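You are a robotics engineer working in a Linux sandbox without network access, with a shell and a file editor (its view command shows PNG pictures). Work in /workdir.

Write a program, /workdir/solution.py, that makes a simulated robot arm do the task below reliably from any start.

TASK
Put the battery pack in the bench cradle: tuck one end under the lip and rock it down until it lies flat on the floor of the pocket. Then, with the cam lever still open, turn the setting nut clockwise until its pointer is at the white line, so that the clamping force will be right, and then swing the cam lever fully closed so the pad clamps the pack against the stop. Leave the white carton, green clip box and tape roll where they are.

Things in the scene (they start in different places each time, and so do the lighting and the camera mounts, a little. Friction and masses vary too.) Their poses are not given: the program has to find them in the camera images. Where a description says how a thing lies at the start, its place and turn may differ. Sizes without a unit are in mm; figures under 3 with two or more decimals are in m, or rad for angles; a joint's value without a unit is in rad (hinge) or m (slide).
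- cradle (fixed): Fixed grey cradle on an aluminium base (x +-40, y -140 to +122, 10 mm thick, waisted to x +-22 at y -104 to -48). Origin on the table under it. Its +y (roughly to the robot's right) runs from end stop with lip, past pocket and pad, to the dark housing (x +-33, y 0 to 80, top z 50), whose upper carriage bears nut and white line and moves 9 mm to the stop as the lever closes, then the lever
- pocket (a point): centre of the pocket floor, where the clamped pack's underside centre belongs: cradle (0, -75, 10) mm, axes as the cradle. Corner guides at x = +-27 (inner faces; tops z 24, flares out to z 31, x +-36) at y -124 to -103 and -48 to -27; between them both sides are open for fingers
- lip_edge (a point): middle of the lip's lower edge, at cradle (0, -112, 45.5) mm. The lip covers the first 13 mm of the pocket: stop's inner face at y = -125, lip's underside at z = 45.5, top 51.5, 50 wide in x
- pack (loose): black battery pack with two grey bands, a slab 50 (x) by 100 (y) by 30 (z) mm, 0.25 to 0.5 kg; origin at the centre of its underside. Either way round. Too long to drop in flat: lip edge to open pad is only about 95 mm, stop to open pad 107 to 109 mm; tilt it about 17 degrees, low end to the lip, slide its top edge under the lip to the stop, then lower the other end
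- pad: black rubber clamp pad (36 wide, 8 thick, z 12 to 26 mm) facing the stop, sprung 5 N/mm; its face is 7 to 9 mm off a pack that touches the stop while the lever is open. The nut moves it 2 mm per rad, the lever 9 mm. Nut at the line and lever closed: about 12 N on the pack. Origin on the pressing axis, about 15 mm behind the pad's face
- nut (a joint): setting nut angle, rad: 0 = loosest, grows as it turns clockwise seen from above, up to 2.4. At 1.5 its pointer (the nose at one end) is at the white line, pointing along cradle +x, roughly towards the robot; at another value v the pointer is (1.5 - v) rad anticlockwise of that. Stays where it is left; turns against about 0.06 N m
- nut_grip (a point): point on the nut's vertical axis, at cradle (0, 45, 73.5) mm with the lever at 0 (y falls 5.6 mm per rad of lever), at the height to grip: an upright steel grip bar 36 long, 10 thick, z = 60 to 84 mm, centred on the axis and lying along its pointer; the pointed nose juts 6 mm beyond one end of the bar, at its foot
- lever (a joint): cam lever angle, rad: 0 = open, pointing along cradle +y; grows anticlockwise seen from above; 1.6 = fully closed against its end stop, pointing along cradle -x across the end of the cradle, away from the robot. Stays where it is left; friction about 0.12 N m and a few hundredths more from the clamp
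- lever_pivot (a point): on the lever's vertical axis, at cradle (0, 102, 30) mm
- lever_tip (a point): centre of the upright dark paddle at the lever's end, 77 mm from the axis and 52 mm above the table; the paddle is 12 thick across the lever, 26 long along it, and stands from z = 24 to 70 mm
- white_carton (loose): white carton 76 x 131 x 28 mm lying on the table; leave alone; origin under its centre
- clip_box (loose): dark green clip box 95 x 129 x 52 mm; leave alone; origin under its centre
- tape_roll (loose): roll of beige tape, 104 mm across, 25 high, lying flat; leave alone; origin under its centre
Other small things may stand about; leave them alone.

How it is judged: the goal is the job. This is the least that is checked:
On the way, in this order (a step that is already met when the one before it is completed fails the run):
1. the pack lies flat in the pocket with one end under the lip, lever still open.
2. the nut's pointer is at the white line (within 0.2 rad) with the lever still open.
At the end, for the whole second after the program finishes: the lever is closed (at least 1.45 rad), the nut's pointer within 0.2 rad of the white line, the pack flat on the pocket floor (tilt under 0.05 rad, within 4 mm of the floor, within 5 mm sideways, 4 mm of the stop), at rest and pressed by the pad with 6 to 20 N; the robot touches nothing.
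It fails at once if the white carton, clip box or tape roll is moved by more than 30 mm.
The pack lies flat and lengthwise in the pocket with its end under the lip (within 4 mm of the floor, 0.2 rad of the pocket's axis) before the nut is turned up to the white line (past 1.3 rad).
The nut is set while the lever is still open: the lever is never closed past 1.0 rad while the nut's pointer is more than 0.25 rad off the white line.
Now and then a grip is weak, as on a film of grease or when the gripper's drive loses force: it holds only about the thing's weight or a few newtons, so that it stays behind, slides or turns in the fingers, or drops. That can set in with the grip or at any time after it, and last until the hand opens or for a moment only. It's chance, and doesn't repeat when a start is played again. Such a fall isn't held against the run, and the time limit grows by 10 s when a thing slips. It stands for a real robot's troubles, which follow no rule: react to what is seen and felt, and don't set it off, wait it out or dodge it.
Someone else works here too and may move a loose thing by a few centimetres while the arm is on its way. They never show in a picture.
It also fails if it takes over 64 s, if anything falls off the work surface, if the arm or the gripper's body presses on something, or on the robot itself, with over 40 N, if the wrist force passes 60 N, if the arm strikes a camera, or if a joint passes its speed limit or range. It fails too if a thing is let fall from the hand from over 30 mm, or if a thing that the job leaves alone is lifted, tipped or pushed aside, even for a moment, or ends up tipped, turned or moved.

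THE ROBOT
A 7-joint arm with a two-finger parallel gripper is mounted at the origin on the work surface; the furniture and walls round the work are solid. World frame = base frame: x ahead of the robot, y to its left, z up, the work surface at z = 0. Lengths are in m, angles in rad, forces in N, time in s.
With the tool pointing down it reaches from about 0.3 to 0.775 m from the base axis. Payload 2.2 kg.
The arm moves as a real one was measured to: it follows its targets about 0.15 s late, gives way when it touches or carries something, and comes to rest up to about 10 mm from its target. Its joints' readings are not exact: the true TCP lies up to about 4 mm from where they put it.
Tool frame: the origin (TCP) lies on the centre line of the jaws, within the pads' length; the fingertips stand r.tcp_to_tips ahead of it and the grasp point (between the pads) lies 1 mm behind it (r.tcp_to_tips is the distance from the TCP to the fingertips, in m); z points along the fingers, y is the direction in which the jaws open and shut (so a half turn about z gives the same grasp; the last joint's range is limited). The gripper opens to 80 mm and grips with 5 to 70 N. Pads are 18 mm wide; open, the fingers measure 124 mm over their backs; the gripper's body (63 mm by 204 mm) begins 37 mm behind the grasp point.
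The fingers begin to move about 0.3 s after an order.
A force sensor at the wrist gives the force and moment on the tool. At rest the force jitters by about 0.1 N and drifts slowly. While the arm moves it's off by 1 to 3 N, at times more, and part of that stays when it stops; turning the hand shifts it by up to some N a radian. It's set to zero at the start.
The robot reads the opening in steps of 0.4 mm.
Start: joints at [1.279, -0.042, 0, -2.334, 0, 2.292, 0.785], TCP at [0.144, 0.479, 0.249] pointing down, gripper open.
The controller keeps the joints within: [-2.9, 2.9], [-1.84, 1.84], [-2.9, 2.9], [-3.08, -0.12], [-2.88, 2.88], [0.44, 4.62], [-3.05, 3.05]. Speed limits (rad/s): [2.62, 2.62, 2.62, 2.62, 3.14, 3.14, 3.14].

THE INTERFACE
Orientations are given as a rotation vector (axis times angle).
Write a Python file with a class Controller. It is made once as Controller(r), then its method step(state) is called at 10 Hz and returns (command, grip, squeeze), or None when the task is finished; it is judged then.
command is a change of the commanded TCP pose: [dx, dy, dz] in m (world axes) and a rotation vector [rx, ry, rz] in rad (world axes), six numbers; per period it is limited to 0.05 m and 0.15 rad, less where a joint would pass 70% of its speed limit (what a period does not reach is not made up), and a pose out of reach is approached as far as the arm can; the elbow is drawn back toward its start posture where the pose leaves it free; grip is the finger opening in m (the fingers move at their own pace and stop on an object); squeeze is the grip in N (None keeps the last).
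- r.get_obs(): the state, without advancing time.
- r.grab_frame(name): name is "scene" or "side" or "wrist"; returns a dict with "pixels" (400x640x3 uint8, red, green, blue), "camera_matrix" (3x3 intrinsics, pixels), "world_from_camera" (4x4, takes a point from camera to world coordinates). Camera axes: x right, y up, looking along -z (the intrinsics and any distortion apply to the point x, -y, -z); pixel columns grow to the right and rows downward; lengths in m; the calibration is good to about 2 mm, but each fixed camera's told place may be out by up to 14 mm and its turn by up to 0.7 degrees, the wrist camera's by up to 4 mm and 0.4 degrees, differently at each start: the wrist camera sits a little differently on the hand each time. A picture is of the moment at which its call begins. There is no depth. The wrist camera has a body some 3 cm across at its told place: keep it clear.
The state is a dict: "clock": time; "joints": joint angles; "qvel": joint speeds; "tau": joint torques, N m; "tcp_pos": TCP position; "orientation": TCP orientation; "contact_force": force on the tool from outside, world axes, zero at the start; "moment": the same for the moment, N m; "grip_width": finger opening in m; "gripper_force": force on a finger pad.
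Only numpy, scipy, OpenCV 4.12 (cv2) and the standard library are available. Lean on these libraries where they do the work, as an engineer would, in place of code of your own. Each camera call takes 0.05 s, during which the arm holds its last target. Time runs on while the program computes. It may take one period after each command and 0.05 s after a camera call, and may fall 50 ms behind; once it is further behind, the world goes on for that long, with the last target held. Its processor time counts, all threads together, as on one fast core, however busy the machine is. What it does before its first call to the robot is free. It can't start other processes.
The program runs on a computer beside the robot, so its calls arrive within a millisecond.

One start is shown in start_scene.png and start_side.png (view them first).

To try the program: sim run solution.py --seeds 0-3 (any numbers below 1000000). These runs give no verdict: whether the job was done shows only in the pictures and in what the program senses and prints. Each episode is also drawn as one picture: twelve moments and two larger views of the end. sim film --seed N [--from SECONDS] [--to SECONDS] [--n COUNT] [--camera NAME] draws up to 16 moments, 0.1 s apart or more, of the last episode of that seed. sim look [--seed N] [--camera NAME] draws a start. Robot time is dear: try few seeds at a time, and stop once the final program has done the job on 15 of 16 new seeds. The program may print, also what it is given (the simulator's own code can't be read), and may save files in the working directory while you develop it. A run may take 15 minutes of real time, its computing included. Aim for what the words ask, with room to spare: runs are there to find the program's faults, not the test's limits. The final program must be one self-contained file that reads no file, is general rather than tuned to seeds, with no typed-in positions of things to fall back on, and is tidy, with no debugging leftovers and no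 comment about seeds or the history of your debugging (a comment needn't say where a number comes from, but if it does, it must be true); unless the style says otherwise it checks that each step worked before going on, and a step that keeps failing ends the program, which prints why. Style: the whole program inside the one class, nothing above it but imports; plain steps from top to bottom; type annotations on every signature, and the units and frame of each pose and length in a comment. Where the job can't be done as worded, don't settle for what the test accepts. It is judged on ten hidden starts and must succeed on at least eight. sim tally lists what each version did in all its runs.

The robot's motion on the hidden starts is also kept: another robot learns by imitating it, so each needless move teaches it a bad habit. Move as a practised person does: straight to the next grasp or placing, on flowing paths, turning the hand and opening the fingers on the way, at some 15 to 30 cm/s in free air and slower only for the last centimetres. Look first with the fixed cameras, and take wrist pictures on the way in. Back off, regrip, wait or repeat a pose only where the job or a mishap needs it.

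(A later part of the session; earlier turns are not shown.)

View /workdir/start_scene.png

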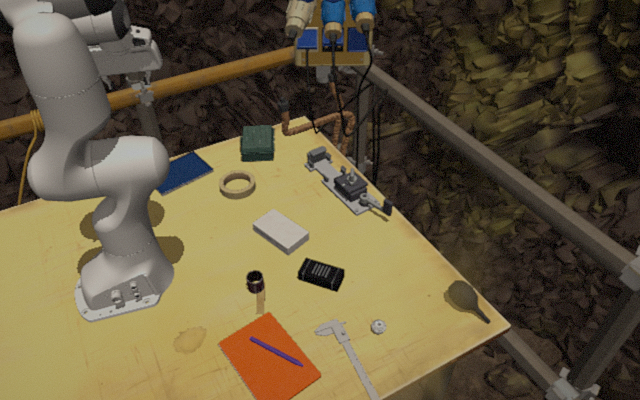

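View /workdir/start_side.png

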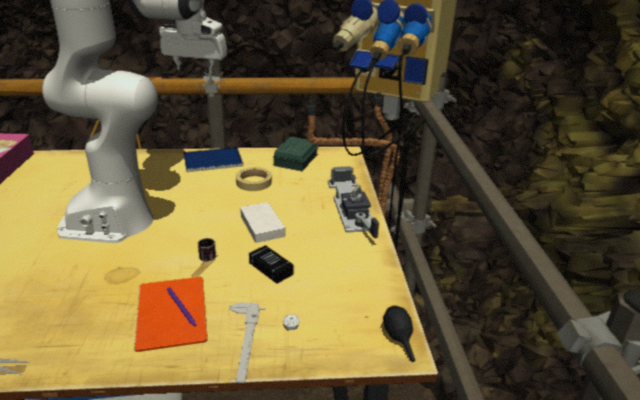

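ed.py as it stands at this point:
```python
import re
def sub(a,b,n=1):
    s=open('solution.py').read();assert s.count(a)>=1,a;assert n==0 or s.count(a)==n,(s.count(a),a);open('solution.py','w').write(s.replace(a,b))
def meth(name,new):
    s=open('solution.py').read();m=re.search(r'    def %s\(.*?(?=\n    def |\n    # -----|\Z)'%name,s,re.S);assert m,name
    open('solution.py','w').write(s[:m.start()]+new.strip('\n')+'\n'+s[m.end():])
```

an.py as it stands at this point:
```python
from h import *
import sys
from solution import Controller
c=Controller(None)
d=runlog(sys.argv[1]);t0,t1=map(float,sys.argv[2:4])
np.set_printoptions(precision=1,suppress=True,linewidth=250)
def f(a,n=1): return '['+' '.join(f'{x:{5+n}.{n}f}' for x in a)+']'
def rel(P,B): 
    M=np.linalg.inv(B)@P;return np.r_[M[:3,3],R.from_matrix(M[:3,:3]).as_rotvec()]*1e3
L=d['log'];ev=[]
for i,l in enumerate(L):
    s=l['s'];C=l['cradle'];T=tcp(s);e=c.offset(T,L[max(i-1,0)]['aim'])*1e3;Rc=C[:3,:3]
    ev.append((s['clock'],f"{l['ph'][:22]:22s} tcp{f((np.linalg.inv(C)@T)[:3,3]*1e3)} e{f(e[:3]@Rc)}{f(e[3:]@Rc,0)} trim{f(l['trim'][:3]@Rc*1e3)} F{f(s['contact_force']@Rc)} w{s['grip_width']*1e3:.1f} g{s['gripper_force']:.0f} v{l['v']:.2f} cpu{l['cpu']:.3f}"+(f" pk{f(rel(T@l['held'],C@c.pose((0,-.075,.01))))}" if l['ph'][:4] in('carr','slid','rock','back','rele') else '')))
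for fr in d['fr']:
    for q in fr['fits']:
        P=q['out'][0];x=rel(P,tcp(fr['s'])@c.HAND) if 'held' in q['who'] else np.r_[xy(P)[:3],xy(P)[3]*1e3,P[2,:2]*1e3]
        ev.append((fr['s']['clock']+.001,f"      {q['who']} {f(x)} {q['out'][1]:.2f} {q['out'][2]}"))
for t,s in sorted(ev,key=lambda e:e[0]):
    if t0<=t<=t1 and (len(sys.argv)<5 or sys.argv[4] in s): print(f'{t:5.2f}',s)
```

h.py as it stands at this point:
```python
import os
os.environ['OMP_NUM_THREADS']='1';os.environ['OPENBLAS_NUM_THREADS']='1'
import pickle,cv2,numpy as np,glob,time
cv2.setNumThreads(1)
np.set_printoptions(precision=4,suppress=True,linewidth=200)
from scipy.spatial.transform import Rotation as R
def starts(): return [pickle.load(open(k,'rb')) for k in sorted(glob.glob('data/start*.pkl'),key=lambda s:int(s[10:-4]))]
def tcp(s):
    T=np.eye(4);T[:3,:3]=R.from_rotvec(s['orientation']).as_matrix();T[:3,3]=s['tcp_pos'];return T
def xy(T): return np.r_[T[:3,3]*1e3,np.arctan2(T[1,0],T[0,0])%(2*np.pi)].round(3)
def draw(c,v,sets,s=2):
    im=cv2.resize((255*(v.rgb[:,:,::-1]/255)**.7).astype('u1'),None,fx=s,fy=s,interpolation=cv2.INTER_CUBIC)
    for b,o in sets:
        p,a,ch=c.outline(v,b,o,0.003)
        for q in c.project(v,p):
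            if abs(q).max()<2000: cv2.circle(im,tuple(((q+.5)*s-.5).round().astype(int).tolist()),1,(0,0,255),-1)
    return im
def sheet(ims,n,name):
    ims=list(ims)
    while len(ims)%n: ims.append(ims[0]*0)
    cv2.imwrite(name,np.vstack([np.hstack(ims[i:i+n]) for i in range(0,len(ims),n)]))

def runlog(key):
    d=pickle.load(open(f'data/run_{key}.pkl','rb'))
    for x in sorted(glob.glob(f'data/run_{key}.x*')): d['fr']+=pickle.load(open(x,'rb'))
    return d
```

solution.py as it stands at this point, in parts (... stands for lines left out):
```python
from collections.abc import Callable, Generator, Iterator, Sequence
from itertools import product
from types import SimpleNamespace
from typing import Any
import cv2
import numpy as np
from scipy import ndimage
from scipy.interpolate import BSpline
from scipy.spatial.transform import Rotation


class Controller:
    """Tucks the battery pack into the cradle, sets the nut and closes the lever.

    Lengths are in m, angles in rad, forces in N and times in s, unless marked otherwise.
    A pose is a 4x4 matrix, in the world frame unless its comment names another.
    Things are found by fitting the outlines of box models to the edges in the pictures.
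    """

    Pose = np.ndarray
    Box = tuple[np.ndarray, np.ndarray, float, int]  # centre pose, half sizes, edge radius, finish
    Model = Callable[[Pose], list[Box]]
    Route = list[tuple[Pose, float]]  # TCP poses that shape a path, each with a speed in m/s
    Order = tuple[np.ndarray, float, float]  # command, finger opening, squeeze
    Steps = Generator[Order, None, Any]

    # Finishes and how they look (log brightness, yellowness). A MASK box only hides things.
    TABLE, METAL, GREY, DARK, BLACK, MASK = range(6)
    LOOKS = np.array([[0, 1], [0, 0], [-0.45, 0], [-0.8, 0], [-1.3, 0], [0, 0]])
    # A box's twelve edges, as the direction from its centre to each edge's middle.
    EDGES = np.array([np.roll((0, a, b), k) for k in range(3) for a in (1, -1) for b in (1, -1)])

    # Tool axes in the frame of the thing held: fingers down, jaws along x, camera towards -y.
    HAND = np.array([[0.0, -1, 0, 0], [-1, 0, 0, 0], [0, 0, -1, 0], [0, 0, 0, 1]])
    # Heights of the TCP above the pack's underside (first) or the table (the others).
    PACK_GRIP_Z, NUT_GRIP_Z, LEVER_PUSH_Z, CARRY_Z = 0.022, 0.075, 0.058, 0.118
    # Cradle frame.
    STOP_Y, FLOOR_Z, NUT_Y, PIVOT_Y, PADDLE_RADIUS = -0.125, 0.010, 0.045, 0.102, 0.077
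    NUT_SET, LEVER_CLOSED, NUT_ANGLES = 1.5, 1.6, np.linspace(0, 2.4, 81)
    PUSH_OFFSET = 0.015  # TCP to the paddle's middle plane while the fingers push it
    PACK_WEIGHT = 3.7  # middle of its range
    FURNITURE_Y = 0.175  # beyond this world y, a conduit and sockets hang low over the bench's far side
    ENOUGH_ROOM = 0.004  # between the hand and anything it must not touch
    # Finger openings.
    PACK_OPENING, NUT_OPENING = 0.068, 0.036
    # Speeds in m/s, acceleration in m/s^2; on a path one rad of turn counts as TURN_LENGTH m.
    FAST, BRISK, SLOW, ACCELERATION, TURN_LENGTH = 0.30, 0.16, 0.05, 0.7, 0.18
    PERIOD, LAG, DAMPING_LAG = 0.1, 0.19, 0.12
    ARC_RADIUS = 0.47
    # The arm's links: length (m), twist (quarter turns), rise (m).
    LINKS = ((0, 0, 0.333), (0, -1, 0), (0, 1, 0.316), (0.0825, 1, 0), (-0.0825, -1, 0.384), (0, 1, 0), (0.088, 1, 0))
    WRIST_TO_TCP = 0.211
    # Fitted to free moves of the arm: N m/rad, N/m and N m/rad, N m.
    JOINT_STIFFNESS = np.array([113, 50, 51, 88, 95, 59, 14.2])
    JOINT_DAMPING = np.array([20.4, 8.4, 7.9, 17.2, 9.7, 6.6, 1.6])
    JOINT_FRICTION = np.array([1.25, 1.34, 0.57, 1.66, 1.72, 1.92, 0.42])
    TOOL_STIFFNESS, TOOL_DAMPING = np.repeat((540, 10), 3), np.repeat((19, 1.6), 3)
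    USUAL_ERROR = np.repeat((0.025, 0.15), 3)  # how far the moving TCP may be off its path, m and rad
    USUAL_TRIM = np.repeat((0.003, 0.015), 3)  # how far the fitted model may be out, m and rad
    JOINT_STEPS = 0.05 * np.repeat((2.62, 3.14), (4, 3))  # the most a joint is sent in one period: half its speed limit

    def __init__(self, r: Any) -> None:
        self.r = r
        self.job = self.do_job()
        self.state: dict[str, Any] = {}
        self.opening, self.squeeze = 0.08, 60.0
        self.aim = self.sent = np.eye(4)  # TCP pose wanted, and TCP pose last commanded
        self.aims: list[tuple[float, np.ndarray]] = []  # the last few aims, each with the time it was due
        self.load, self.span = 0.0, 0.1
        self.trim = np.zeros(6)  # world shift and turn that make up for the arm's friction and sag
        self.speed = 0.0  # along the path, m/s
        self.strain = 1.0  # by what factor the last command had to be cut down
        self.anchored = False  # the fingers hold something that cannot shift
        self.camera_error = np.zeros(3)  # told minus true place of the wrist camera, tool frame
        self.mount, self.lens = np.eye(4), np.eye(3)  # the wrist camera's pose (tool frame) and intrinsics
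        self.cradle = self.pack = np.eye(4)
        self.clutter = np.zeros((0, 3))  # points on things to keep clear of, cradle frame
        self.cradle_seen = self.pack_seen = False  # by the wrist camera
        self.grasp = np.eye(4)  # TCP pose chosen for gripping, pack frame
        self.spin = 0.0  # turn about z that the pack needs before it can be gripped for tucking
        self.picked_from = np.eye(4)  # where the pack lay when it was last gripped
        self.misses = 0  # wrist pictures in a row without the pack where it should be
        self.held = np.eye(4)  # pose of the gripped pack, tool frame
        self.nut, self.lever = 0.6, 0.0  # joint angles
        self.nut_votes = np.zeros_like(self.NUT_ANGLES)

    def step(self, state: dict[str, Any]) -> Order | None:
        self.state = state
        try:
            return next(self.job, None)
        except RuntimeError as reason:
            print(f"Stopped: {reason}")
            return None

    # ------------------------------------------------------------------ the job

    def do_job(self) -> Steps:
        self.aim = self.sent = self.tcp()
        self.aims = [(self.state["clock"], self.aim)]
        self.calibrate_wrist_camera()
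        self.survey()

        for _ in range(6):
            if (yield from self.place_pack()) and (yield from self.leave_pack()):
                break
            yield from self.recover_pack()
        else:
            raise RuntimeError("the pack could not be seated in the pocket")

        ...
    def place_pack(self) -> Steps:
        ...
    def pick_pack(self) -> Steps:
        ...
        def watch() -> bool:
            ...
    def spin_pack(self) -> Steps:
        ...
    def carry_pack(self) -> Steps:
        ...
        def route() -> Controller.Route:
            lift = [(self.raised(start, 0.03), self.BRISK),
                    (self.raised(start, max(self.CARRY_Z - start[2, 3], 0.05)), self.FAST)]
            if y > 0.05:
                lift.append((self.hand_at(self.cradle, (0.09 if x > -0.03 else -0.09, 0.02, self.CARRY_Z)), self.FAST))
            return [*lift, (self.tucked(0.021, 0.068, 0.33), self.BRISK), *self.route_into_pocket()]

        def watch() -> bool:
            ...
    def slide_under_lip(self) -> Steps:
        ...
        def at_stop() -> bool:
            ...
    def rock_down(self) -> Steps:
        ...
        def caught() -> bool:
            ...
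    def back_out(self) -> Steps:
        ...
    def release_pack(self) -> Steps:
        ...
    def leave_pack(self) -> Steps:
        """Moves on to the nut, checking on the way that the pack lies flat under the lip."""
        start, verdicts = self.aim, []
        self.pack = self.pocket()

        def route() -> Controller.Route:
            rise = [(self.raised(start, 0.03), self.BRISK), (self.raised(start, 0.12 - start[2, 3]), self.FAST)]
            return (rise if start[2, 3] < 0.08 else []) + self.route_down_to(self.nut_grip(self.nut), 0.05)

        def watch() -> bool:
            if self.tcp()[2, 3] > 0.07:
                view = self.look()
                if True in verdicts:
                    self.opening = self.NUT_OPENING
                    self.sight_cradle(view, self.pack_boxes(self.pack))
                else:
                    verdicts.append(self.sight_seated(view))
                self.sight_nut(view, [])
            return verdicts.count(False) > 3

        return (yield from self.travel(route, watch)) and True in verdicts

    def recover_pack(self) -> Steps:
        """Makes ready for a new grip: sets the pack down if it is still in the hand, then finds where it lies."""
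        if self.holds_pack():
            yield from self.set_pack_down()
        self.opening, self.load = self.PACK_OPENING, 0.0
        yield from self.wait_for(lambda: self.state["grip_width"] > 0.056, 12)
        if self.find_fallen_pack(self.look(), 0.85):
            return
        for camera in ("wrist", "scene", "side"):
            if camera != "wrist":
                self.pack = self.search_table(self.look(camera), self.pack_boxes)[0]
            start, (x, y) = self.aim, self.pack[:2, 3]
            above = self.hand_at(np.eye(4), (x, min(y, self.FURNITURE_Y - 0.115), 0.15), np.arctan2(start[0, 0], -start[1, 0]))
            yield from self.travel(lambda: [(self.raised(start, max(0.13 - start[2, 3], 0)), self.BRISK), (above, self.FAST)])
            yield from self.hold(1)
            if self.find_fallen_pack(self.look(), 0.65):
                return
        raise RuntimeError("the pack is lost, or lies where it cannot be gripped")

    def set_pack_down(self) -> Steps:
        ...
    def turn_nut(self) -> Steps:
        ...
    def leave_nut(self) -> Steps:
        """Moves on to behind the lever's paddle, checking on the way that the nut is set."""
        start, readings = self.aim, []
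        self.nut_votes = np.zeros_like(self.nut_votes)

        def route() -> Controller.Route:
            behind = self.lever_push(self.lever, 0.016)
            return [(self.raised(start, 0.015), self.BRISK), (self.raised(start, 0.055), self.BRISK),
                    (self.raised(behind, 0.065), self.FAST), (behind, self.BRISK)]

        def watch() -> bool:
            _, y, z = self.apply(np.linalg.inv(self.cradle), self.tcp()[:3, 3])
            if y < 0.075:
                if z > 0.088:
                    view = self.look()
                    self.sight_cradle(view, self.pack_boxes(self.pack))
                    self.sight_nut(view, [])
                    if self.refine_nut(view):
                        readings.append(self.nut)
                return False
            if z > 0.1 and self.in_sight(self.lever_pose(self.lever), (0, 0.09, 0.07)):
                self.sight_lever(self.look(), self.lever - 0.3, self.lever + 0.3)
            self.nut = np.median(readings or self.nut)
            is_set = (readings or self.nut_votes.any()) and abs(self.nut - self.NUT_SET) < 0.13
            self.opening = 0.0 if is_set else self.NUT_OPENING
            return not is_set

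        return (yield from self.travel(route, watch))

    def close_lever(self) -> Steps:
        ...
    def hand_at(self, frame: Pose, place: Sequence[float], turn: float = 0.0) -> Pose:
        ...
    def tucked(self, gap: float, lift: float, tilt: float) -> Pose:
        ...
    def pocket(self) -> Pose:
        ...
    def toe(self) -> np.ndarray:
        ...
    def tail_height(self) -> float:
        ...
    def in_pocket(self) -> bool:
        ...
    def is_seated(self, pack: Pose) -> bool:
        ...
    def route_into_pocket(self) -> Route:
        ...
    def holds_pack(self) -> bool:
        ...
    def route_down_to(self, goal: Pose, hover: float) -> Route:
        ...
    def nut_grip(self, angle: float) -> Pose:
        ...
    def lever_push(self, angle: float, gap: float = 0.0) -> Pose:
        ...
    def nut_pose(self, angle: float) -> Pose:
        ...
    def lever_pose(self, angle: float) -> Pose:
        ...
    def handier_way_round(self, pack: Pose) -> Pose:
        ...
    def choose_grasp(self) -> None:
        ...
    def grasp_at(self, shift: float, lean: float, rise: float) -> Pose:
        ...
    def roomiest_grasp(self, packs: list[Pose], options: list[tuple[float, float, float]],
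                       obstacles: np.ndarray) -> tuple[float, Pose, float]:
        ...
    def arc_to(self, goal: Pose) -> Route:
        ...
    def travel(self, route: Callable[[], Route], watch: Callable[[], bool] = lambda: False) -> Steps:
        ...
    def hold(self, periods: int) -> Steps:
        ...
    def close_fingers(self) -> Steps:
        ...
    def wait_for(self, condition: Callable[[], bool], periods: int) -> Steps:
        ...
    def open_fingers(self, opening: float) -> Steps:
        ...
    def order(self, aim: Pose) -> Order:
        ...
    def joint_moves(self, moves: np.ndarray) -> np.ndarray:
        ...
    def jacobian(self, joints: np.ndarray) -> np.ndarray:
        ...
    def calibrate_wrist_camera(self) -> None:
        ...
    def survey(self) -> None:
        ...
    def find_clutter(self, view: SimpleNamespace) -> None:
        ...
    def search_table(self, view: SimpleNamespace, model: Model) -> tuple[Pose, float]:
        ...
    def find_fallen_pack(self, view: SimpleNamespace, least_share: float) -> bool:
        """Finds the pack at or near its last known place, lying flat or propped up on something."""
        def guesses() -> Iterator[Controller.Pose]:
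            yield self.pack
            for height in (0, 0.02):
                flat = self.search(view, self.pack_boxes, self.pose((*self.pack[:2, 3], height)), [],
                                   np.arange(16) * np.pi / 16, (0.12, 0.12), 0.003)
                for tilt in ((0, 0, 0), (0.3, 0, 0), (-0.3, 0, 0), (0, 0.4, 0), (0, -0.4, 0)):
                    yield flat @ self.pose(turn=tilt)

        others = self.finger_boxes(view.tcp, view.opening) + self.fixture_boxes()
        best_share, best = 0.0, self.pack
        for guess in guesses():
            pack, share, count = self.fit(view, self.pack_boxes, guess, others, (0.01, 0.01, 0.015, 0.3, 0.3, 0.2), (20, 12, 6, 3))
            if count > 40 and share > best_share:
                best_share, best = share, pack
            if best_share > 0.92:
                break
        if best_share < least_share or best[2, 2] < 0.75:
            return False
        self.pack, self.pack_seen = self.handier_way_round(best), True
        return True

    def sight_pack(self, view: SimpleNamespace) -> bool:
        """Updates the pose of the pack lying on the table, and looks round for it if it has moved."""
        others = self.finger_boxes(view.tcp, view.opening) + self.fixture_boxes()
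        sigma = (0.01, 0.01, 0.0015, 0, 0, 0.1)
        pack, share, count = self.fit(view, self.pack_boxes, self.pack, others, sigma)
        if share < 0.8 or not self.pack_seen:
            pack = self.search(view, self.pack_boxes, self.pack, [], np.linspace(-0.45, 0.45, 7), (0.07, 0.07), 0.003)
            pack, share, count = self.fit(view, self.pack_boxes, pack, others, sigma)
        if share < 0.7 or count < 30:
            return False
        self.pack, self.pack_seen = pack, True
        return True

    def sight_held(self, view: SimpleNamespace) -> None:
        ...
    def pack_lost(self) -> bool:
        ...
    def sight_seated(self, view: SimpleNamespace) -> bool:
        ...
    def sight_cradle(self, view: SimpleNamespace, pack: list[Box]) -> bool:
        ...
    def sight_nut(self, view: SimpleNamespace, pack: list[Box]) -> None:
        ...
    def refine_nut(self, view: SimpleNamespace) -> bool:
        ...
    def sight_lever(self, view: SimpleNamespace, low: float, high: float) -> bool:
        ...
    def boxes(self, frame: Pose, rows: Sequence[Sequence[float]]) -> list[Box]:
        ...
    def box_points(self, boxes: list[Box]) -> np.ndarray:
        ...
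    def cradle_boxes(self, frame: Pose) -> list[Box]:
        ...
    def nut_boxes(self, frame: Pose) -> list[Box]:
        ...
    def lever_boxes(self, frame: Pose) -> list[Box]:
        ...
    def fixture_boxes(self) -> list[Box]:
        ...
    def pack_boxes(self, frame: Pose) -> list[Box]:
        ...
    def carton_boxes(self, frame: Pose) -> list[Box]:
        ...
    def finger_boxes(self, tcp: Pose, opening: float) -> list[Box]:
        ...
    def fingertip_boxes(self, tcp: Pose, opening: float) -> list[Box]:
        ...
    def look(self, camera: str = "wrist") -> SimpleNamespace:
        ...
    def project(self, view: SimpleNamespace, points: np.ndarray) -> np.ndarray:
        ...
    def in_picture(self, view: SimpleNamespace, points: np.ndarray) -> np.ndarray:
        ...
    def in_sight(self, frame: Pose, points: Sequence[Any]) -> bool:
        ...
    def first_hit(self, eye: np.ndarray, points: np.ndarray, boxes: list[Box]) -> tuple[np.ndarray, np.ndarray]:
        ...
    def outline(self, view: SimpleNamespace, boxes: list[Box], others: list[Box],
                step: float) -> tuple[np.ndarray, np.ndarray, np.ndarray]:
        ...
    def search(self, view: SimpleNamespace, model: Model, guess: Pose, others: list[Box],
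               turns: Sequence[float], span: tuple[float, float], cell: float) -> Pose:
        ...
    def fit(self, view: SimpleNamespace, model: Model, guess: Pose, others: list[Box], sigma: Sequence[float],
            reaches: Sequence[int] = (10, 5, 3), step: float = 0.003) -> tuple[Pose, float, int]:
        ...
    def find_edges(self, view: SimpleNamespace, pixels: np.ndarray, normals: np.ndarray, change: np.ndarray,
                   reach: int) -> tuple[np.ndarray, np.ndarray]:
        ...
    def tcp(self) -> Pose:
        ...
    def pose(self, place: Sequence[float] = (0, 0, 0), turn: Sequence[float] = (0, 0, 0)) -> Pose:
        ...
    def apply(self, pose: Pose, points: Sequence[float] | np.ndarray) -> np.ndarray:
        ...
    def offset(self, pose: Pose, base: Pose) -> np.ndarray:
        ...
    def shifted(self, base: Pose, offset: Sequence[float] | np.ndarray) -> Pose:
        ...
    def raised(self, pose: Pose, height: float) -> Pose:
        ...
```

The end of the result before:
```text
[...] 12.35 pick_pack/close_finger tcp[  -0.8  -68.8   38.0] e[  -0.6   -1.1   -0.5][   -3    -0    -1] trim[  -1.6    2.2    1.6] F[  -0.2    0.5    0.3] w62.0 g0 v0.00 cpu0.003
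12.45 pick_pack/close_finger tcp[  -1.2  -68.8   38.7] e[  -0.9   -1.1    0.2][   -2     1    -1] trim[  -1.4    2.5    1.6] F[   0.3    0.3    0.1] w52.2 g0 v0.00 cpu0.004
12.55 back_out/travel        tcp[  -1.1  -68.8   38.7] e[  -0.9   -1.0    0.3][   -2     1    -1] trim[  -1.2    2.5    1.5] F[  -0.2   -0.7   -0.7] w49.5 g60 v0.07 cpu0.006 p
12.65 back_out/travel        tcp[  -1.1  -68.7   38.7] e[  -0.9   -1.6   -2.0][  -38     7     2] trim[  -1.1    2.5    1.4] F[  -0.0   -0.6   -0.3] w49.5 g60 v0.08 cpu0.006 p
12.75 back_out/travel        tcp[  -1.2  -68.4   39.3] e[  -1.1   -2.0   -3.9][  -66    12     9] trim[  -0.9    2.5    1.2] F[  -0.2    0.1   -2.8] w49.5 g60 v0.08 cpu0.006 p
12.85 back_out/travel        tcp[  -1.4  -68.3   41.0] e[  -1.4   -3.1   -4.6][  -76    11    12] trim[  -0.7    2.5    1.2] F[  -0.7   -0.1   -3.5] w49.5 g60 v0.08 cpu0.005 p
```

```bash
cd /workdir && cat > e15.py <<'E'
from ed import *
s=open('solution.py').read()
a=s.index('class Controller:');b=s.index('    def step(self')
s=s[:a]+'''class Controller:
    """Tucks the battery pack into the cradle, sets the nut and closes the lever.

    Lengths are in m, angles in rad, forces in N and times in s, unless marked otherwise.
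    A pose is a 4x4 matrix. Poses and points are in the world frame unless their comment names another.
    The job's steps are generators that yield one order per period; most return whether they worked.
    Things are found by fitting the outlines of box models to the edges in the pictures.
    """

    Pose = np.ndarray
    Box = tuple[np.ndarray, np.ndarray, float, int]  # centre pose, half sizes (m), edge radius (m), finish
    Model = Callable[[Pose], list[Box]]
    Route = list[tuple[Pose, float]]  # TCP poses that shape a path, each with a speed in m/s
    Order = tuple[np.ndarray, float, float]  # command, finger opening (m), squeeze (N)
    Steps = Generator[Order, None, Any]

    # Finishes and how they look (log brightness, yellowness). A MASK box only hides things.
    TABLE, METAL, GREY, DARK, BLACK, MASK = range(6)
    LOOKS = np.array([[0, 1], [0, 0], [-0.45, 0], [-0.8, 0], [-1.3, 0], [0, 0]])
    # A box's twelve edges, as the direction from its centre to each edge's middle.
    EDGES = np.array([np.roll((0, a, b), k) for k in range(3) for a in (1, -1) for b in (1, -1)])

    # The task.
    STOP_Y, FLOOR_Z, NUT_Y, PIVOT_Y = -0.125, 0.010, 0.045, 0.102  # m, cradle frame
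    PADDLE_RADIUS = 0.077  # m from the lever's axis
    NUT_SET, LEVER_CLOSED, NUT_ANGLES = 1.5, 1.6, np.linspace(0, 2.4, 81)  # rad
    PACK_WEIGHT = 3.7  # N, the middle of its range
    FURNITURE_Y = 0.175  # m, world: left of this a conduit and sockets hang low over the bench's far side

    # The hand.
    HAND = np.array([[0.0, -1, 0, 0], [-1, 0, 0, 0], [0, 0, -1, 0], [0, 0, 0, 1]])  # down, jaws along x, camera at -y
    PACK_GRIP_Z = 0.022  # m, TCP above the pack's underside
    NUT_GRIP_Z, LEVER_PUSH_Z, CARRY_Z = 0.075, 0.058, 0.118  # m, TCP above the table
    PUSH_OFFSET = 0.015  # m, TCP to the paddle's middle plane while the fingers push it
    PACK_OPENING, NUT_OPENING = 0.068, 0.036  # m
    ENOUGH_ROOM = 0.004  # m, between the hand and what it must not touch

    # Paths.
    FAST, BRISK, SLOW = 0.30, 0.16, 0.05  # m/s
    ACCELERATION = 0.7  # m/s^2
    TURN_LENGTH = 0.18  # m of path that one rad of turn counts as
    ARC_RADIUS = 0.47  # m from the base axis, for long sweeps
    PERIOD, LAG, DAMPING_LAG = 0.1, 0.19, 0.12  # s: control period, the arm's delay, and damping's part in it

    # The arm. Links: length (m), twist (quarter turns), rise (m).
    LINKS = ((0, 0, 0.333), (0, -1, 0), (0, 1, 0.316), (0.0825, 1, 0), (-0.0825, -1, 0.384), (0, 1, 0), (0.088, 1, 0))
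    WRIST_TO_TCP = 0.211  # m along the last joint's axis
    JOINT_STEPS = 0.05 * np.repeat((2.62, 3.14), (4, 3))  # rad a joint may be sent per period: half its speed limit
    # Its give, fitted to free moves.
    JOINT_STIFFNESS = np.array([113, 50, 51, 88, 95, 59, 14.2])  # N m/rad
    JOINT_DAMPING = np.array([20.4, 8.4, 7.9, 17.2, 9.7, 6.6, 1.6])  # N m s/rad
    JOINT_FRICTION = np.array([1.25, 1.34, 0.57, 1.66, 1.72, 1.92, 0.42])  # N m
    TOOL_STIFFNESS = np.repeat((540, 10), 3)  # N/m and N m/rad
    TOOL_DAMPING = np.repeat((19, 1.6), 3)  # N s/m and N m s/rad
    USUAL_ERROR = np.repeat((0.025, 0.15), 3)  # m and rad that the moving TCP may be off its path
    USUAL_TRIM = np.repeat((0.003, 0.015), 3)  # m and rad that the fitted give may be out

    def __init__(self, r: Any) -> None:
        self.r = r
        self.job = self.do_job()
        self.state: dict[str, Any] = {}

        # The motion.
        self.opening, self.squeeze = 0.08, 60.0  # m, N
        self.aim = self.sent = np.eye(4)  # TCP pose wanted, and TCP pose last commanded
        self.aims: list[tuple[float, np.ndarray]] = []  # the last few aims, each with the time it was due
        self.trim = np.zeros(6)  # world shift and turn that make up for the arm's friction and sag
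        self.speed = 0.0  # m/s along the path
        self.span = self.PERIOD  # s between orders, longer while pictures are taken
        self.strain = 1.0  # the factor by which the last command had to be cut down
        self.load = 0.0  # N hanging from the fingers
        self.anchored = False  # the fingers hold something that cannot shift

        # The wrist camera.
        self.mount, self.lens = np.eye(4), np.eye(3)  # its pose (tool frame) and intrinsics (pixels)
        self.camera_error = np.zeros(3)  # its told minus its true place, tool frame

        # The scene.
        self.cradle = self.pack = np.eye(4)
        self.cradle_seen = self.pack_seen = False  # by the wrist camera
        self.misses = 0  # wrist pictures in a row without the pack where it should be
        self.clutter = np.zeros((0, 3))  # points on things to keep clear of, cradle frame
        self.nut, self.lever = 0.6, 0.0  # rad; both are measured before they are used
        self.nut_votes = np.zeros_like(self.NUT_ANGLES)

        # The grip on the pack.
        self.grasp = np.eye(4)  # TCP pose chosen for gripping, pack frame
        self.spin = 0.0  # rad about z that the pack must be turned before it can be gripped for tucking
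        self.held = np.eye(4)  # pose of the gripped pack, tool frame
        self.picked_from = np.eye(4)  # where the pack lay when it was last gripped

'''+s[b:]
open('solution.py','w').write(s)
sub("""                lift.append((self.hand_at(self.cradle, (0.09 if x > -0.03 else -0.09, 0.02, self.CARRY_Z)), self.FAST))
""","""                beside = self.pose((0.09 if x > -0.03 else -0.09, 0.02, self.CARRY_Z - self.PACK_GRIP_Z), (0.2, 0, 0))
                lift.append((self.cradle @ beside @ np.linalg.inv(self.held), self.FAST))
""")
sub("""        start, verdicts = self.aim, []
""","""        start, verdicts = self.aim, [True] if self.is_seated(self.pack) else []
""")
sub("""        self.opening, self.load = self.PACK_OPENING, 0.0
""","""        self.opening, self.load = self.PACK_OPENING, 0.0
        self.nut_votes[:] = 0  # a falling pack may have turned the nut
""")
sub("        self.nut_votes = np.zeros_like(self.nut_votes)\n","        self.nut_votes[:] = 0\n")
sub("""        sigma = (0.01, 0.01, 0.0015, 0, 0, 0.1)
""","""        tilt = 0.04 if self.pack[2, 3] > 0.005 else 0  # it can only be tilted if it is propped up
        sigma = (0.01, 0.01, 0.0015, tilt, tilt, 0.1)
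""")
sub('''"""Updates the pose of the pack lying on the table, and''','''"""Updates the pose of the pack at rest, and''')
sub("""            if count > 40 and share > best_share:
                best_share, best = share, pack
            if best_share > 0.92:
""","""            inside = np.abs(self.apply(np.linalg.inv(pack), solid) - (0, 0, 0.015)) < (0.021, 0.046, 0.011)
            share -= 0.2 * (inside.all(1).any() or pack[2, 3] < -0.005)  # it cannot be in the cradle or the table
            if count > 40 and share > best_share:
                best_share, best = share, pack
            if best_share > 0.93:
""")
sub("""        best_share, best = 0.0, self.pack
""","""        solid = self.box_points(self.fixture_boxes())
        best_share, best = 0.0, self.pack
""")
E
python3 e15.py; awk 'length>120{print FILENAME": "FNR": "length}' solution.py | wc -l; for k in 24130 3945 9225 15483; do python3 an.py $k 0 40 sight_lever | cut -c1-100; python3 -c "
from h import *
print(xy(runlog($k)['log'][-1]['cradle']),runlog($k)['log'][0]['lever'])"; done; sed -n 103,560p solution.py
```

```text
25
 0.05       sight_lever [ 497.5 -121.5    0.0 3145.0    0.0    0.0] 0.78 82
 3.15       sight_lever [ 499.5 -121.9   -0.7 3125.0    0.0    0.0] 0.46 52
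 3.30       sight_lever [ 497.6 -121.0   -0.7 3161.0    0.0    0.0] 0.58 62
24.00       sight_lever [ 497.6 -118.9   -0.8 3159.0    0.0    0.0] 0.72 80
24.15       sight_lever [ 499.7 -119.6   -0.8 3114.0    0.0    0.0] 0.69 76
24.30       sight_lever [ 499.8 -118.9   -0.8 3118.0    0.0    0.0] 0.63 72
27.35       sight_lever [ 498.6 -118.4    0.1 4540.0    0.0    0.0] 0.75 83
[515.886 -18.298   0.117   2.961] 0.2013457732053774
 0.05       sight_lever [ 458.2 -146.3    0.0 3152.0    0.0    0.0] 0.81 85
 3.25       sight_lever [ 457.8 -152.3   -0.5 3128.0    0.0    0.0] 0.90 103
22.58       sight_lever [ 457.8 -153.8   -0.3 3126.0    0.0    0.0] 0.86 95
22.73       sight_lever [ 458.4 -152.7   -0.3 3117.0    0.0    0.0] 0.85 94
22.88       sight_lever [ 458.6 -152.5   -0.3 3114.0    0.0    0.0] 0.80 91
26.13       sight_lever [ 457.0 -154.1   -0.3 4701.0    0.0    0.0] 0.64 71
[462.423 -50.436  -0.287   3.08 ] 0.0851654016136795
 0.05       sight_lever [ 598.6 -202.0    0.0 3142.0    0.0    0.0] 0.83 91
 2.95       sight_lever [ 593.6 -217.6   -0.5 3182.0    0.0    0.0] 1.00 50
21.95       sight_lever [ 594.5 -217.5   -0.2 3147.0    0.0    0.0] 0.85 94
22.10       sight_lever [ 594.5 -216.9   -0.2 3148.0    0.0    0.0] 0.83 90
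22.25       sight_lever [ 594.2 -215.8   -0.2 3160.0    0.0    0.0] 0.89 101
25.40       sight_lever [ 592.4 -214.8   -0.3 4669.0    0.0    0.0] 0.82 90
[ 597.36  -113.141   -0.305    3.087] 0.04866743008164109
 0.05       sight_lever [ 591.3 -154.6    0.0 3278.0    0.0    0.0] 0.80 89
 2.78       sight_lever [ 584.8 -152.3    0.7 3268.0    0.0    0.0] 0.97 56
18.13       sight_lever [ 584.5 -151.7    0.2 3264.0    0.0    0.0] 0.75 83
18.28       sight_lever [ 584.3 -151.0    0.2 3264.0    0.0    0.0] 0.84 92
18.43       sight_lever [ 584.2 -150.3    0.2 3265.0    0.0    0.0] 0.87 99
21.58       sight_lever [ 583.4 -149.2    0.6 4718.0    0.0    0.0] 0.69 76
[581.416 -48.703   0.587   3.152] 0.1337280091962163

    def step(self, state: dict[str, Any]) -> Order | None:
        self.state = state
        try:
            return next(self.job, None)
        except RuntimeError as reason:
            print(f"Stopped: {reason}")
            return None

    # ------------------------------------------------------------------ the job

    def do_job(self) -> Steps:
        self.aim = self.sent = self.tcp()
        self.aims = [(self.state["clock"], self.aim)]
        self.calibrate_wrist_camera()
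        self.survey()

        for _ in range(6):
            if (yield from self.place_pack()) and (yield from self.leave_pack()):
                break
            yield from self.recover_pack()
        else:
            raise RuntimeError("the pack could not be seated in the pocket")

        for _ in range(4):
            yield from self.turn_nut()
            if (yield from self.leave_nut()):
                break
            yield from self.travel(lambda: self.route_down_to(self.nut_grip(self.nut), 0.05))
        else:
            raise RuntimeError("the nut could not be turned to the white line")

        for _ in range(3):
            if (yield from self.close_lever()):
                return
            yield from self.travel(lambda: self.route_down_to(self.lever_push(self.lever, 0.014), 0.05))
        raise RuntimeError("the lever could not be closed")

    def place_pack(self) -> Steps:
        """Picks the pack up, carries it over, tucks it in and lets go."""
        if self.is_seated(self.pack):
            return True
        if not (yield from self.pick_pack()):
            return False
        if self.spin:
            yield from self.spin_pack()
            return False
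        if not (yield from (self.back_out() if self.in_pocket() else self.carry_pack())):
            return False
        for _ in range(3):
            if (yield from self.slide_under_lip()) and (yield from self.rock_down()):
                yield from self.release_pack()
                return True
            if not (yield from self.back_out()):
                break
        return False

    def pick_pack(self) -> Steps:
        """Goes to the pack, following it with the wrist camera, and grips it by its sides."""
        self.squeeze, self.misses = 60.0, 0
        self.choose_grasp()
        start = self.aim
        x, y, height = self.apply(np.linalg.inv(self.pack), start[:3, 3]) - self.grasp[:3, 3]  # pack frame
        if abs(x) < 0.006 and abs(start[:3, 1] @ self.pack[:3, 1]) < 0.1 and height < 0.1:  # the jaws are lined up
            approach, hover = [], max(height, 0.5 * abs(y))
        elif start[2, 3] < self.CARRY_Z:
            approach, hover = [(self.raised(start, self.CARRY_Z - start[2, 3]), self.BRISK)], 0.11
        else:
            approach, hover = self.arc_to(self.pack @ self.HAND), np.clip(height - 0.03, 0.09, 0.16)

        def watch() -> bool:
            away = np.linalg.norm(self.tcp()[:3, 3] - self.pack[:3, 3])
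            if 0.055 < away < 0.3 and self.in_sight(self.pack, (0, -0.02, 0.03)):
                view, before, first = self.look(), self.pack, not self.pack_seen
                self.misses = 0 if self.sight_pack(view) else self.misses + 1
                moved = np.linalg.norm(self.pack[:3, 3] - before[:3, 3]) > 0.006
                if first and self.cradle_seen:
                    self.sight_lever(view, self.lever - 0.1, self.lever + 0.1)
                if first or moved:
                    self.choose_grasp()
                self.sight_nut(view, [])
                return (self.misses > 2 and away < 0.14) or (moved and away < 0.09)
            if not self.cradle_seen and self.in_sight(self.cradle, [(0, -0.12, 0.05), (0, 0.05, 0.05)]):
                self.sight_cradle(self.look(), self.pack_boxes(self.pack))
            return False

        if not (yield from self.travel(lambda: approach + self.route_down_to(self.pack @ self.grasp, hover), watch)):
            return False
        yield from self.close_fingers()
        self.held = np.linalg.inv(self.tcp()) @ self.pack
        self.held[1, 3] = 0
        self.picked_from, self.misses = self.pack, 0
        return self.holds_pack()

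    def spin_pack(self) -> Steps:
        """Turns the pack on the spot, held by one end, so that there is room to grip its middle."""
        halfway, turned = (self.pack @ self.pose(turn=(0, 0, share * self.spin)) for share in (0.5, 1))
        yield from self.travel(lambda: [(self.raised(halfway @ self.grasp, 0.008), self.BRISK), (turned @ self.grasp, self.BRISK)])
        self.pack = turned
        yield from self.release_pack()

    def carry_pack(self) -> Steps:
        """Brings the pack past the nut and down into the pocket."""
        start, gripped, self.load = self.aim, self.held, self.PACK_WEIGHT
        x, y, _ = self.apply(np.linalg.inv(self.cradle), start[:3, 3])

        def route() -> Controller.Route:
            lift = [(self.raised(start, 0.03), self.BRISK),
                    (self.raised(start, max(self.CARRY_Z - start[2, 3], 0.05)), self.FAST)]
            if y > 0.05:
                beside = self.pose((0.09 if x > -0.03 else -0.09, 0.02, self.CARRY_Z - self.PACK_GRIP_Z), (0.2, 0, 0))
                lift.append((self.cradle @ beside @ np.linalg.inv(self.held), self.FAST))
            return [*lift, (self.tucked(0.021, 0.068, 0.33), self.BRISK), *self.route_into_pocket()]

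        def watch() -> bool:
            if self.pack_lost():
                return True
            slip = self.offset(self.held, gripped)
            slipping = np.linalg.norm(slip[:3]) > 0.004 or np.linalg.norm(slip[3:]) > 0.1
            return slipping and np.linalg.norm(self.tcp()[:3, 3] - start[:3, 3]) < 0.1

        return (yield from self.travel(route, watch)) and self.cradle_seen

    def slide_under_lip(self) -> Steps:
        """Slides the tilted pack's low end between the guides and under the lip, up to the stop."""
        def at_stop() -> bool:
            return self.toe()[1] < (0.005 if self.state["contact_force"] @ self.cradle[:3, 1] > 3 else 0.001)

        yield from self.wait_for(lambda: abs(self.toe()[0]) < 0.0015, 8)
        yield from self.travel(lambda: [(self.tucked(0.012, 0.001, 0.32), 0.04), (self.tucked(-0.002, 0.001, 0.27), 0.025)])
        return (yield from self.wait_for(at_stop, 10)) and self.holds_pack()

    def rock_down(self) -> Steps:
        """Lowers the other end past the pad to the floor, leaning lightly on the stop."""
        def caught() -> bool:
            return self.state["contact_force"][2] > 6 and self.tail_height() > 0.01

        route = [(self.tucked(-0.0015, 0.0005, tilt), self.SLOW) for tilt in (0.18, 0.09, 0)]
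        return ((yield from self.travel(lambda: route, caught))
                and (yield from self.wait_for(lambda: self.tail_height() < 0.003, 5)))

    def back_out(self) -> Steps:
        """Draws the pack from under the lip, lifts it enough to see how it is held, and lowers it again."""
        self.load = self.PACK_WEIGHT
        gap = min(self.toe()[1] + 0.003, 0.021)
        out = [(self.tucked(gap, 0.002, 0.3), 0.08), (self.tucked(0.021, 0.002, 0.35), 0.08), (self.tucked(0.021, 0.03, 0.35), 0.08)]
        return ((yield from self.travel(lambda: out, lambda: not self.holds_pack()))
                and (yield from self.travel(self.route_into_pocket, self.pack_lost)))

    def release_pack(self) -> Steps:
        self.anchored = True
        yield from self.open_fingers(self.PACK_OPENING)
        self.anchored = False

    def leave_pack(self) -> Steps:
        """Moves on to the nut, checking on the way that the pack lies flat under the lip."""
        start, verdicts = self.aim, [True] if self.is_seated(self.pack) else []
        self.pack = self.pocket()

        def route() -> Controller.Route:
            rise = [(self.raised(start, 0.03), self.BRISK), (self.raised(start, 0.12 - start[2, 3]), self.FAST)]
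            return (rise if start[2, 3] < 0.08 else []) + self.route_down_to(self.nut_grip(self.nut), 0.05)

        def watch() -> bool:
            if self.tcp()[2, 3] > 0.07:
                view = self.look()
                if True in verdicts:
                    self.opening = self.NUT_OPENING
                    self.sight_cradle(view, self.pack_boxes(self.pack))
                else:
                    verdicts.append(self.sight_seated(view))
                self.sight_nut(view, [])
            return verdicts.count(False) > 3

        return (yield from self.travel(route, watch)) and True in verdicts

    def recover_pack(self) -> Steps:
        """Makes ready for a new grip: sets the pack down if it is still in the hand, then finds where it lies."""
        if self.holds_pack():
            yield from self.set_pack_down()
        self.opening, self.load = self.PACK_OPENING, 0.0
        self.nut_votes[:] = 0  # a falling pack may have turned the nut
        yield from self.wait_for(lambda: self.state["grip_width"] > 0.056, 12)
        if self.find_fallen_pack(self.look(), 0.85):
            return
        for camera in ("wrist", "scene", "side"):
            if camera != "wrist":
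                self.pack = self.search_table(self.look(camera), self.pack_boxes)[0]
            start, (x, y) = self.aim, self.pack[:2, 3]
            above = self.hand_at(np.eye(4), (x, min(y, self.FURNITURE_Y - 0.115), 0.15), np.arctan2(start[0, 0], -start[1, 0]))
            yield from self.travel(lambda: [(self.raised(start, max(0.13 - start[2, 3], 0)), self.BRISK), (above, self.FAST)])
            yield from self.hold(1)
            if self.find_fallen_pack(self.look(), 0.65):
                return
        raise RuntimeError("the pack is lost, or lies where it cannot be gripped")

    def set_pack_down(self) -> Steps:
        """Stops, lowers the pack to where it was picked up, and lets go."""
        if (yield from self.wait_for(lambda: not self.holds_pack(), 3)):
            return
        self.sight_held(self.look())
        start, goal = self.aim, self.picked_from @ np.linalg.inv(self.held)
        height = start[2, 3] - goal[2, 3]
        if np.linalg.norm(start[:2, 3] - goal[:2, 3]) > 0.04:
            height = self.CARRY_Z + 0.02 - goal[2, 3]
            route = [(self.raised(start, self.CARRY_Z + 0.02 - start[2, 3]), self.BRISK), *self.route_down_to(goal, height)]
        else:
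            route = self.route_down_to(goal, max(height, 0))
        yield from self.travel(lambda: route, lambda: self.state["contact_force"][2] > 4 or not self.holds_pack())
        self.pack = self.tcp() @ self.held
        yield from self.release_pack()

    def turn_nut(self) -> Steps:
        """Grips the nut's bar and turns it until it points at the white line."""
        self.squeeze = 30.0
        yield from self.close_fingers()
        self.anchored = True
        yield from self.travel(lambda: [(self.nut_grip(self.NUT_SET), self.FAST)])
        if self.state["grip_width"] > 0.0112:  # the bar stayed behind and prised the jaws apart
            yield from self.open_fingers(self.NUT_OPENING)
            yield from self.close_fingers()
        yield from self.open_fingers(self.NUT_OPENING)
        self.anchored = False

    def leave_nut(self) -> Steps:
        """Moves on to behind the lever's paddle, checking on the way that the nut is set."""
        start, readings = self.aim, []
        self.nut_votes[:] = 0

        def route() -> Controller.Route:
            behind = self.lever_push(self.lever, 0.016)
            return [(self.raised(start, 0.015), self.BRISK), (self.raised(start, 0.055), self.BRISK),
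                    (self.raised(behind, 0.065), self.FAST), (behind, self.BRISK)]

        def watch() -> bool:
            _, y, z = self.apply(np.linalg.inv(self.cradle), self.tcp()[:3, 3])
            if y < 0.075:
                if z > 0.088:
                    view = self.look()
                    self.sight_cradle(view, self.pack_boxes(self.pack))
                    self.sight_nut(view, [])
                    if self.refine_nut(view):
                        readings.append(self.nut)
                return False
            if z > 0.1 and self.in_sight(self.lever_pose(self.lever), (0, 0.09, 0.07)):
                self.sight_lever(self.look(), self.lever - 0.3, self.lever + 0.3)
            self.nut = np.median(readings or self.nut)
            is_set = (readings or self.nut_votes.any()) and abs(self.nut - self.NUT_SET) < 0.13
            self.opening = 0.0 if is_set else self.NUT_OPENING
            return not is_set

        return (yield from self.travel(route, watch))

    def close_lever(self) -> Steps:
        """Pushes the paddle round to its end stop with the side of the shut fingers, and lifts clear."""
        angles = np.linspace(self.lever, self.LEVER_CLOSED, 7)[:-1]
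        yield from self.travel(lambda: [(self.lever_push(angle), self.FAST) for angle in angles]
                               + [(self.lever_push(self.LEVER_CLOSED, -0.005), self.SLOW)])
        yield from self.hold(2)
        x, y, _ = self.apply(np.linalg.inv(self.lever_pose(0)), self.tcp()[:3, 3])
        self.lever = min(np.arctan2(-x, y) + np.arctan2(self.PUSH_OFFSET, self.PADDLE_RADIUS), self.LEVER_CLOSED)
        back = self.lever_push(self.lever, 0.01)
        yield from self.travel(lambda: [(back, self.BRISK), (self.raised(back, 0.05), self.BRISK)])
        view = self.look()
        self.sight_cradle(view, self.pack_boxes(self.pack))
        self.sight_lever(view, self.lever - 0.5, self.lever + 0.1)
        return self.lever > self.LEVER_CLOSED - 0.08

    # ------------------------------------------------------------------ poses of the task

    def hand_at(self, frame: Pose, place: Sequence[float], turn: float = 0.0) -> Pose:
        """TCP pose pointing down at a place in a frame, turned about that frame's z."""
        return frame @ self.pose(place, (0, 0, turn)) @ self.HAND

    def tucked(self, gap: float, lift: float, tilt: float) -> Pose:
        """TCP pose that holds the pack tilted, its low end gap off the stop and lift off the floor."""
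        heel = self.pose((0, self.STOP_Y + gap + 0.03 * np.sin(tilt), self.FLOOR_Z + lift), (tilt, 0, 0))
        return self.cradle @ heel @ self.pose((0, 0.05, 0)) @ np.linalg.inv(self.held)

    def pocket(self) -> Pose:
        """Where the pack belongs."""
        return self.cradle @ self.pose((0, self.STOP_Y + 0.051, self.FLOOR_Z))

    def toe(self) -> np.ndarray:
        """Middle of the top edge at the held pack's low end: from the foot of the stop, cradle axes."""
        edge = self.apply(np.linalg.inv(self.cradle) @ self.tcp() @ self.held, (0, -0.05, 0.03))
        return edge - (0, self.STOP_Y, self.FLOOR_Z)

    def tail_height(self) -> float:
        """How far the held pack's other end is above its low end."""
        return 0.1 * (self.tcp() @ self.held)[2, 1]

    def in_pocket(self) -> bool:
        """Whether the held pack already lies along the pocket with its end below the lip."""
        x, y, z = self.toe()
        return abs(x) < 0.006 and 0 < y + 0.004 < 0.03 and z < 0.04 and self.pack[:3, 1] @ self.cradle[:3, 1] > 0.9

    def is_seated(self, pack: Pose) -> bool:
        error = np.linalg.inv(self.pocket()) @ pack
        return bool((np.abs(error[:3, 3]) < (0.005, 0.009, 0.004)).all() and np.abs(error[2, :2]).max() < 0.06)

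    def route_into_pocket(self) -> Route:
        """The last corners of the carry: the pack ends tilted, its low end near the floor and short of the lip."""
        return [(self.tucked(0.021, 0.03, 0.35), 0.08), (self.tucked(0.021, 0.003, 0.35), 0.035)]

    def holds_pack(self) -> bool:
        return abs(self.state["grip_width"] - 0.05) < 0.004

    def route_down_to(self, goal: Pose, hover: float) -> Route:
        """Corners that come straight down on the goal from hover m above it."""
        corners = ((hover, self.FAST if hover > 0.1 else self.BRISK), (max(0.4 * hover, 0.03), 0.14), (0.012, 0.09), (0, self.SLOW))
        return [(self.raised(goal, min(height, hover)), speed) for height, speed in corners]

    def nut_grip(self, angle: float) -> Pose:
        return self.hand_at(self.nut_pose(angle), (0, 0, self.NUT_GRIP_Z), -np.pi / 2)

    def lever_push(self, angle: float, gap: float = 0.0) -> Pose:
        """TCP pose with the side of the fingers gap m behind the paddle."""
        return self.hand_at(self.lever_pose(angle), (self.PUSH_OFFSET + gap, self.PADDLE_RADIUS, self.LEVER_PUSH_Z), -np.pi / 2)

    def nut_pose(self, angle: float) -> Pose:
        """Frame on the table under the nut's axis, with x along the pointer."""
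        return self.cradle @ self.pose((0, self.NUT_Y - 0.0056 * self.lever, 0), (0, 0, self.NUT_SET - angle))

    def lever_pose(self, angle: float) -> Pose:
        """Frame on the table under the lever's axis, with y along the lever."""
        return self.cradle @ self.pose((0, self.PIVOT_Y, 0), (0, 0, angle))

    def handier_way_round(self, pack: Pose) -> Pose:
        """The pack's pose or its half turn, whichever keeps the last joint further from its limits."""
        camera_side = -pack[:2, 1]
        bearing = np.arctan2(pack[1, 3], pack[0, 3]) + 1.7
        return pack if camera_side @ (np.cos(bearing), np.sin(bearing)) > 0 else pack @ self.pose(turn=(0, 0, np.pi))

    def choose_grasp(self) -> None:
        """Chooses a grasp fit for tucking or, if the pack lies too cramped for any, one to turn it by first."""
        obstacles = np.vstack([self.box_points(self.fixture_boxes()), self.apply(self.cradle, self.clutter)])
        obstacles = obstacles[np.linalg.norm(obstacles - self.pack[:3, 3], axis=1) < 0.16]

        # Tucking tips the camera towards the furniture, so near it the hand has to lean the other way.
        middles = list(product((0, -0.006, 0.006, -0.012, 0.012), (0.15, 0, -0.15, -0.3, -0.42, -0.55), (0, 0.003)))
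        tilted = self.pocket() @ self.pose(turn=(0.28, 0, 0))
        camera_y = np.array([(tilted @ self.grasp_at(*option) @ self.mount)[1, 3] for option in middles])
        limit = max(self.FURNITURE_Y - 0.02, camera_y.min() + 0.004)
        middles = [option for option, y in zip(middles, camera_y) if y < limit]

        self.spin = 0.0
        room, self.grasp, self.opening = self.roomiest_grasp([self.pack], middles, obstacles)
        ends = list(product((-0.038, -0.026, 0.026, 0.038), (0, -0.25, 0.25, -0.5, 0.5), (0.004,)))
        for spin in (0.35, -0.35, 0.7, -0.7, 1.05, -1.05):
            if room > self.ENOUGH_ROOM or self.pack[2, 3] > 0.005:
                break
            packs = [self.pack @ self.pose(turn=(0, 0, share * spin)) for share in (0, 0.5, 1)]
            room_after = self.roomiest_grasp(packs[2:], middles, obstacles)[0] - 0.003
            if room_after > room + 0.002:
                room_during, grasp, opening = self.roomiest_grasp(packs, ends, obstacles)
                if room_during > room + 0.002:
                    room, self.spin, self.grasp, self.opening = min(room_during, room_after), spin, grasp, opening

    def grasp_at(self, shift: float, lean: float, rise: float) -> Pose:
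        """TCP pose in the pack's frame: shift m along it, leaning to the camera's side, rise m higher than usual."""
        return self.pose((0, shift, self.PACK_GRIP_Z + rise), (lean, 0, 0)) @ self.HAND

    def roomiest_grasp(self, packs: list[Pose], options: list[tuple[float, float, float]],
                       obstacles: np.ndarray) -> tuple[float, Pose, float]:
        """Room to the obstacles (world points), grasp and opening of the option that best suits all the packs."""
        points = np.vstack([self.apply(np.linalg.inv(pack), obstacles) for pack in packs])
        choices = []
        for shift, lean, rise in options:
            grasp = self.grasp_at(shift, lean, rise)
            x, y, z = self.apply(np.linalg.inv(grasp), points).T  # tool frame
            body = np.max([abs(x) - 0.032, abs(y) - 0.102, z + 0.038], 0).min(initial=0.008)
            finger_depth = np.interp(z, (-0.02, 0), (0.022, 0.016))
            for opening in (self.PACK_OPENING, 0.058):
                room = np.max([abs(x) - 0.01, abs(y) - opening / 2 - finger_depth, z - 0.008], 0).min(initial=body)
                merit = min(room, 3 * room - 0.01) + 0.3 * opening - 0.1 * abs(shift) - 0.006 * abs(lean + 0.1) - 0.6 * rise
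                choices.append((merit, room, grasp, opening))
        return max(choices, key=lambda choice: choice[0])[1:]

    def arc_to(self, goal: Pose) -> Route:
        """Corners that sweep a long way round the base at arm's length; cutting across would twist the shoulder."""
        first, last = (np.arctan2(pose[1, 3], pose[0, 3]) for pose in (self.aim, goal))
        if abs(last - first) < 1.0:
            return []
        arc = []
        for share, drop in ((0.35, 0.0), (0.7, 0.02)):
            corner, bearing = self.shifted(self.aim, share * self.offset(goal, self.aim)), first + share * (last - first)
            corner[:3, 3] = self.ARC_RADIUS * np.cos(bearing), self.ARC_RADIUS * np.sin(bearing), self.aim[2, 3] - drop
            arc.append((corner, self.FAST))
        return arc

    # ------------------------------------------------------------------ moving

    def travel(self, route: Callable[[], Route], watch: Callable[[], bool] = lambda: False) -> Steps:
        """Follows a spline shaped by the route, which may shift on the way as more is seen.

        Returns True at the route's end, or False as soon as watch() asks to break off or the hand is blocked.
        """
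        start, weights = self.aim, np.repeat((1, self.TURN_LENGTH), 3)
        grid, done, corners, clock = np.linspace(0, 1, 200), 0.0, None, self.state["clock"]
        most_force = max(18, np.linalg.norm(self.state["contact_force"]) + 8)
        while done < 1:
            if np.linalg.norm(self.state["contact_force"]) > most_force:
                self.aim, self.speed = self.tcp(), 0.0
                return False
            if watch():
                return False
            now = self.r.get_obs()["clock"]
            self.span, clock = np.clip(now - clock, self.PERIOD, 0.16), now

            poses, speeds = zip(*route())
            wanted = np.array([self.offset(pose, start) for pose in (start, *poses)])
            slew = 0.12 * self.span / weights / self.strain ** 3
            corners = wanted if corners is None else corners + np.clip(wanted - corners, -slew, slew)
            degree = min(2, len(poses))
            knots = np.r_[[0] * degree, np.linspace(0, 1, len(corners) - degree + 1), [1] * degree]
            curve = BSpline(knots, np.c_[corners, (speeds[0], *speeds)], degree)

            points = curve(grid)
            moves = np.diff(points[:, :6], axis=0)
            lengths = np.linalg.norm(moves * weights, axis=1) + 1e-9
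            periods = np.maximum(np.linalg.norm(moves[:, 3:], axis=1) / 0.125,
                                 np.abs(self.joint_moves(moves) / self.JOINT_STEPS).max(1) / 0.85)
            along = np.r_[0, np.cumsum(lengths)]
            limits = np.r_[np.minimum(points[:-1, 6], lengths / (periods * self.span + 1e-9)), 1]
            limits = np.minimum(limits, 0.025 + 4 * (along[-1] - along))
            here = np.interp(done, grid, along)
            room = np.maximum(along - here - self.speed * self.span / 2, 0)
            allowed = np.sqrt(limits ** 2 + 2 * self.ACCELERATION * room)[along >= here].min()
            self.speed = min(allowed, self.speed + self.ACCELERATION * self.span) / self.strain
            done = np.interp(here + self.speed * self.span, along, grid)
            yield self.order(self.shifted(start, curve(done)[:6]))
        self.speed = 0.0
        return True

    def hold(self, periods: int) -> Steps:
        self.speed = 0.0
        for _ in range(periods):
            yield self.order(self.aim)

    def close_fingers(self) -> Steps:
        """Shuts the fingers and waits until they squeeze something or stop."""
        self.opening = 0.0
        yield from self.hold(4)
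        for _ in range(10):
            width = self.state["grip_width"]
            yield from self.hold(1)
            if width - self.state["grip_width"] < 0.001 or self.state["gripper_force"] > 0.8 * self.squeeze:
                break

    def wait_for(self, condition: Callable[[], bool], periods: int) -> Steps:
        """Holds the aim until the condition is met (True), for so many periods at most (False)."""
        for _ in range(periods):
            if condition():
                return True
            yield from self.hold(1)
        return condition()
```

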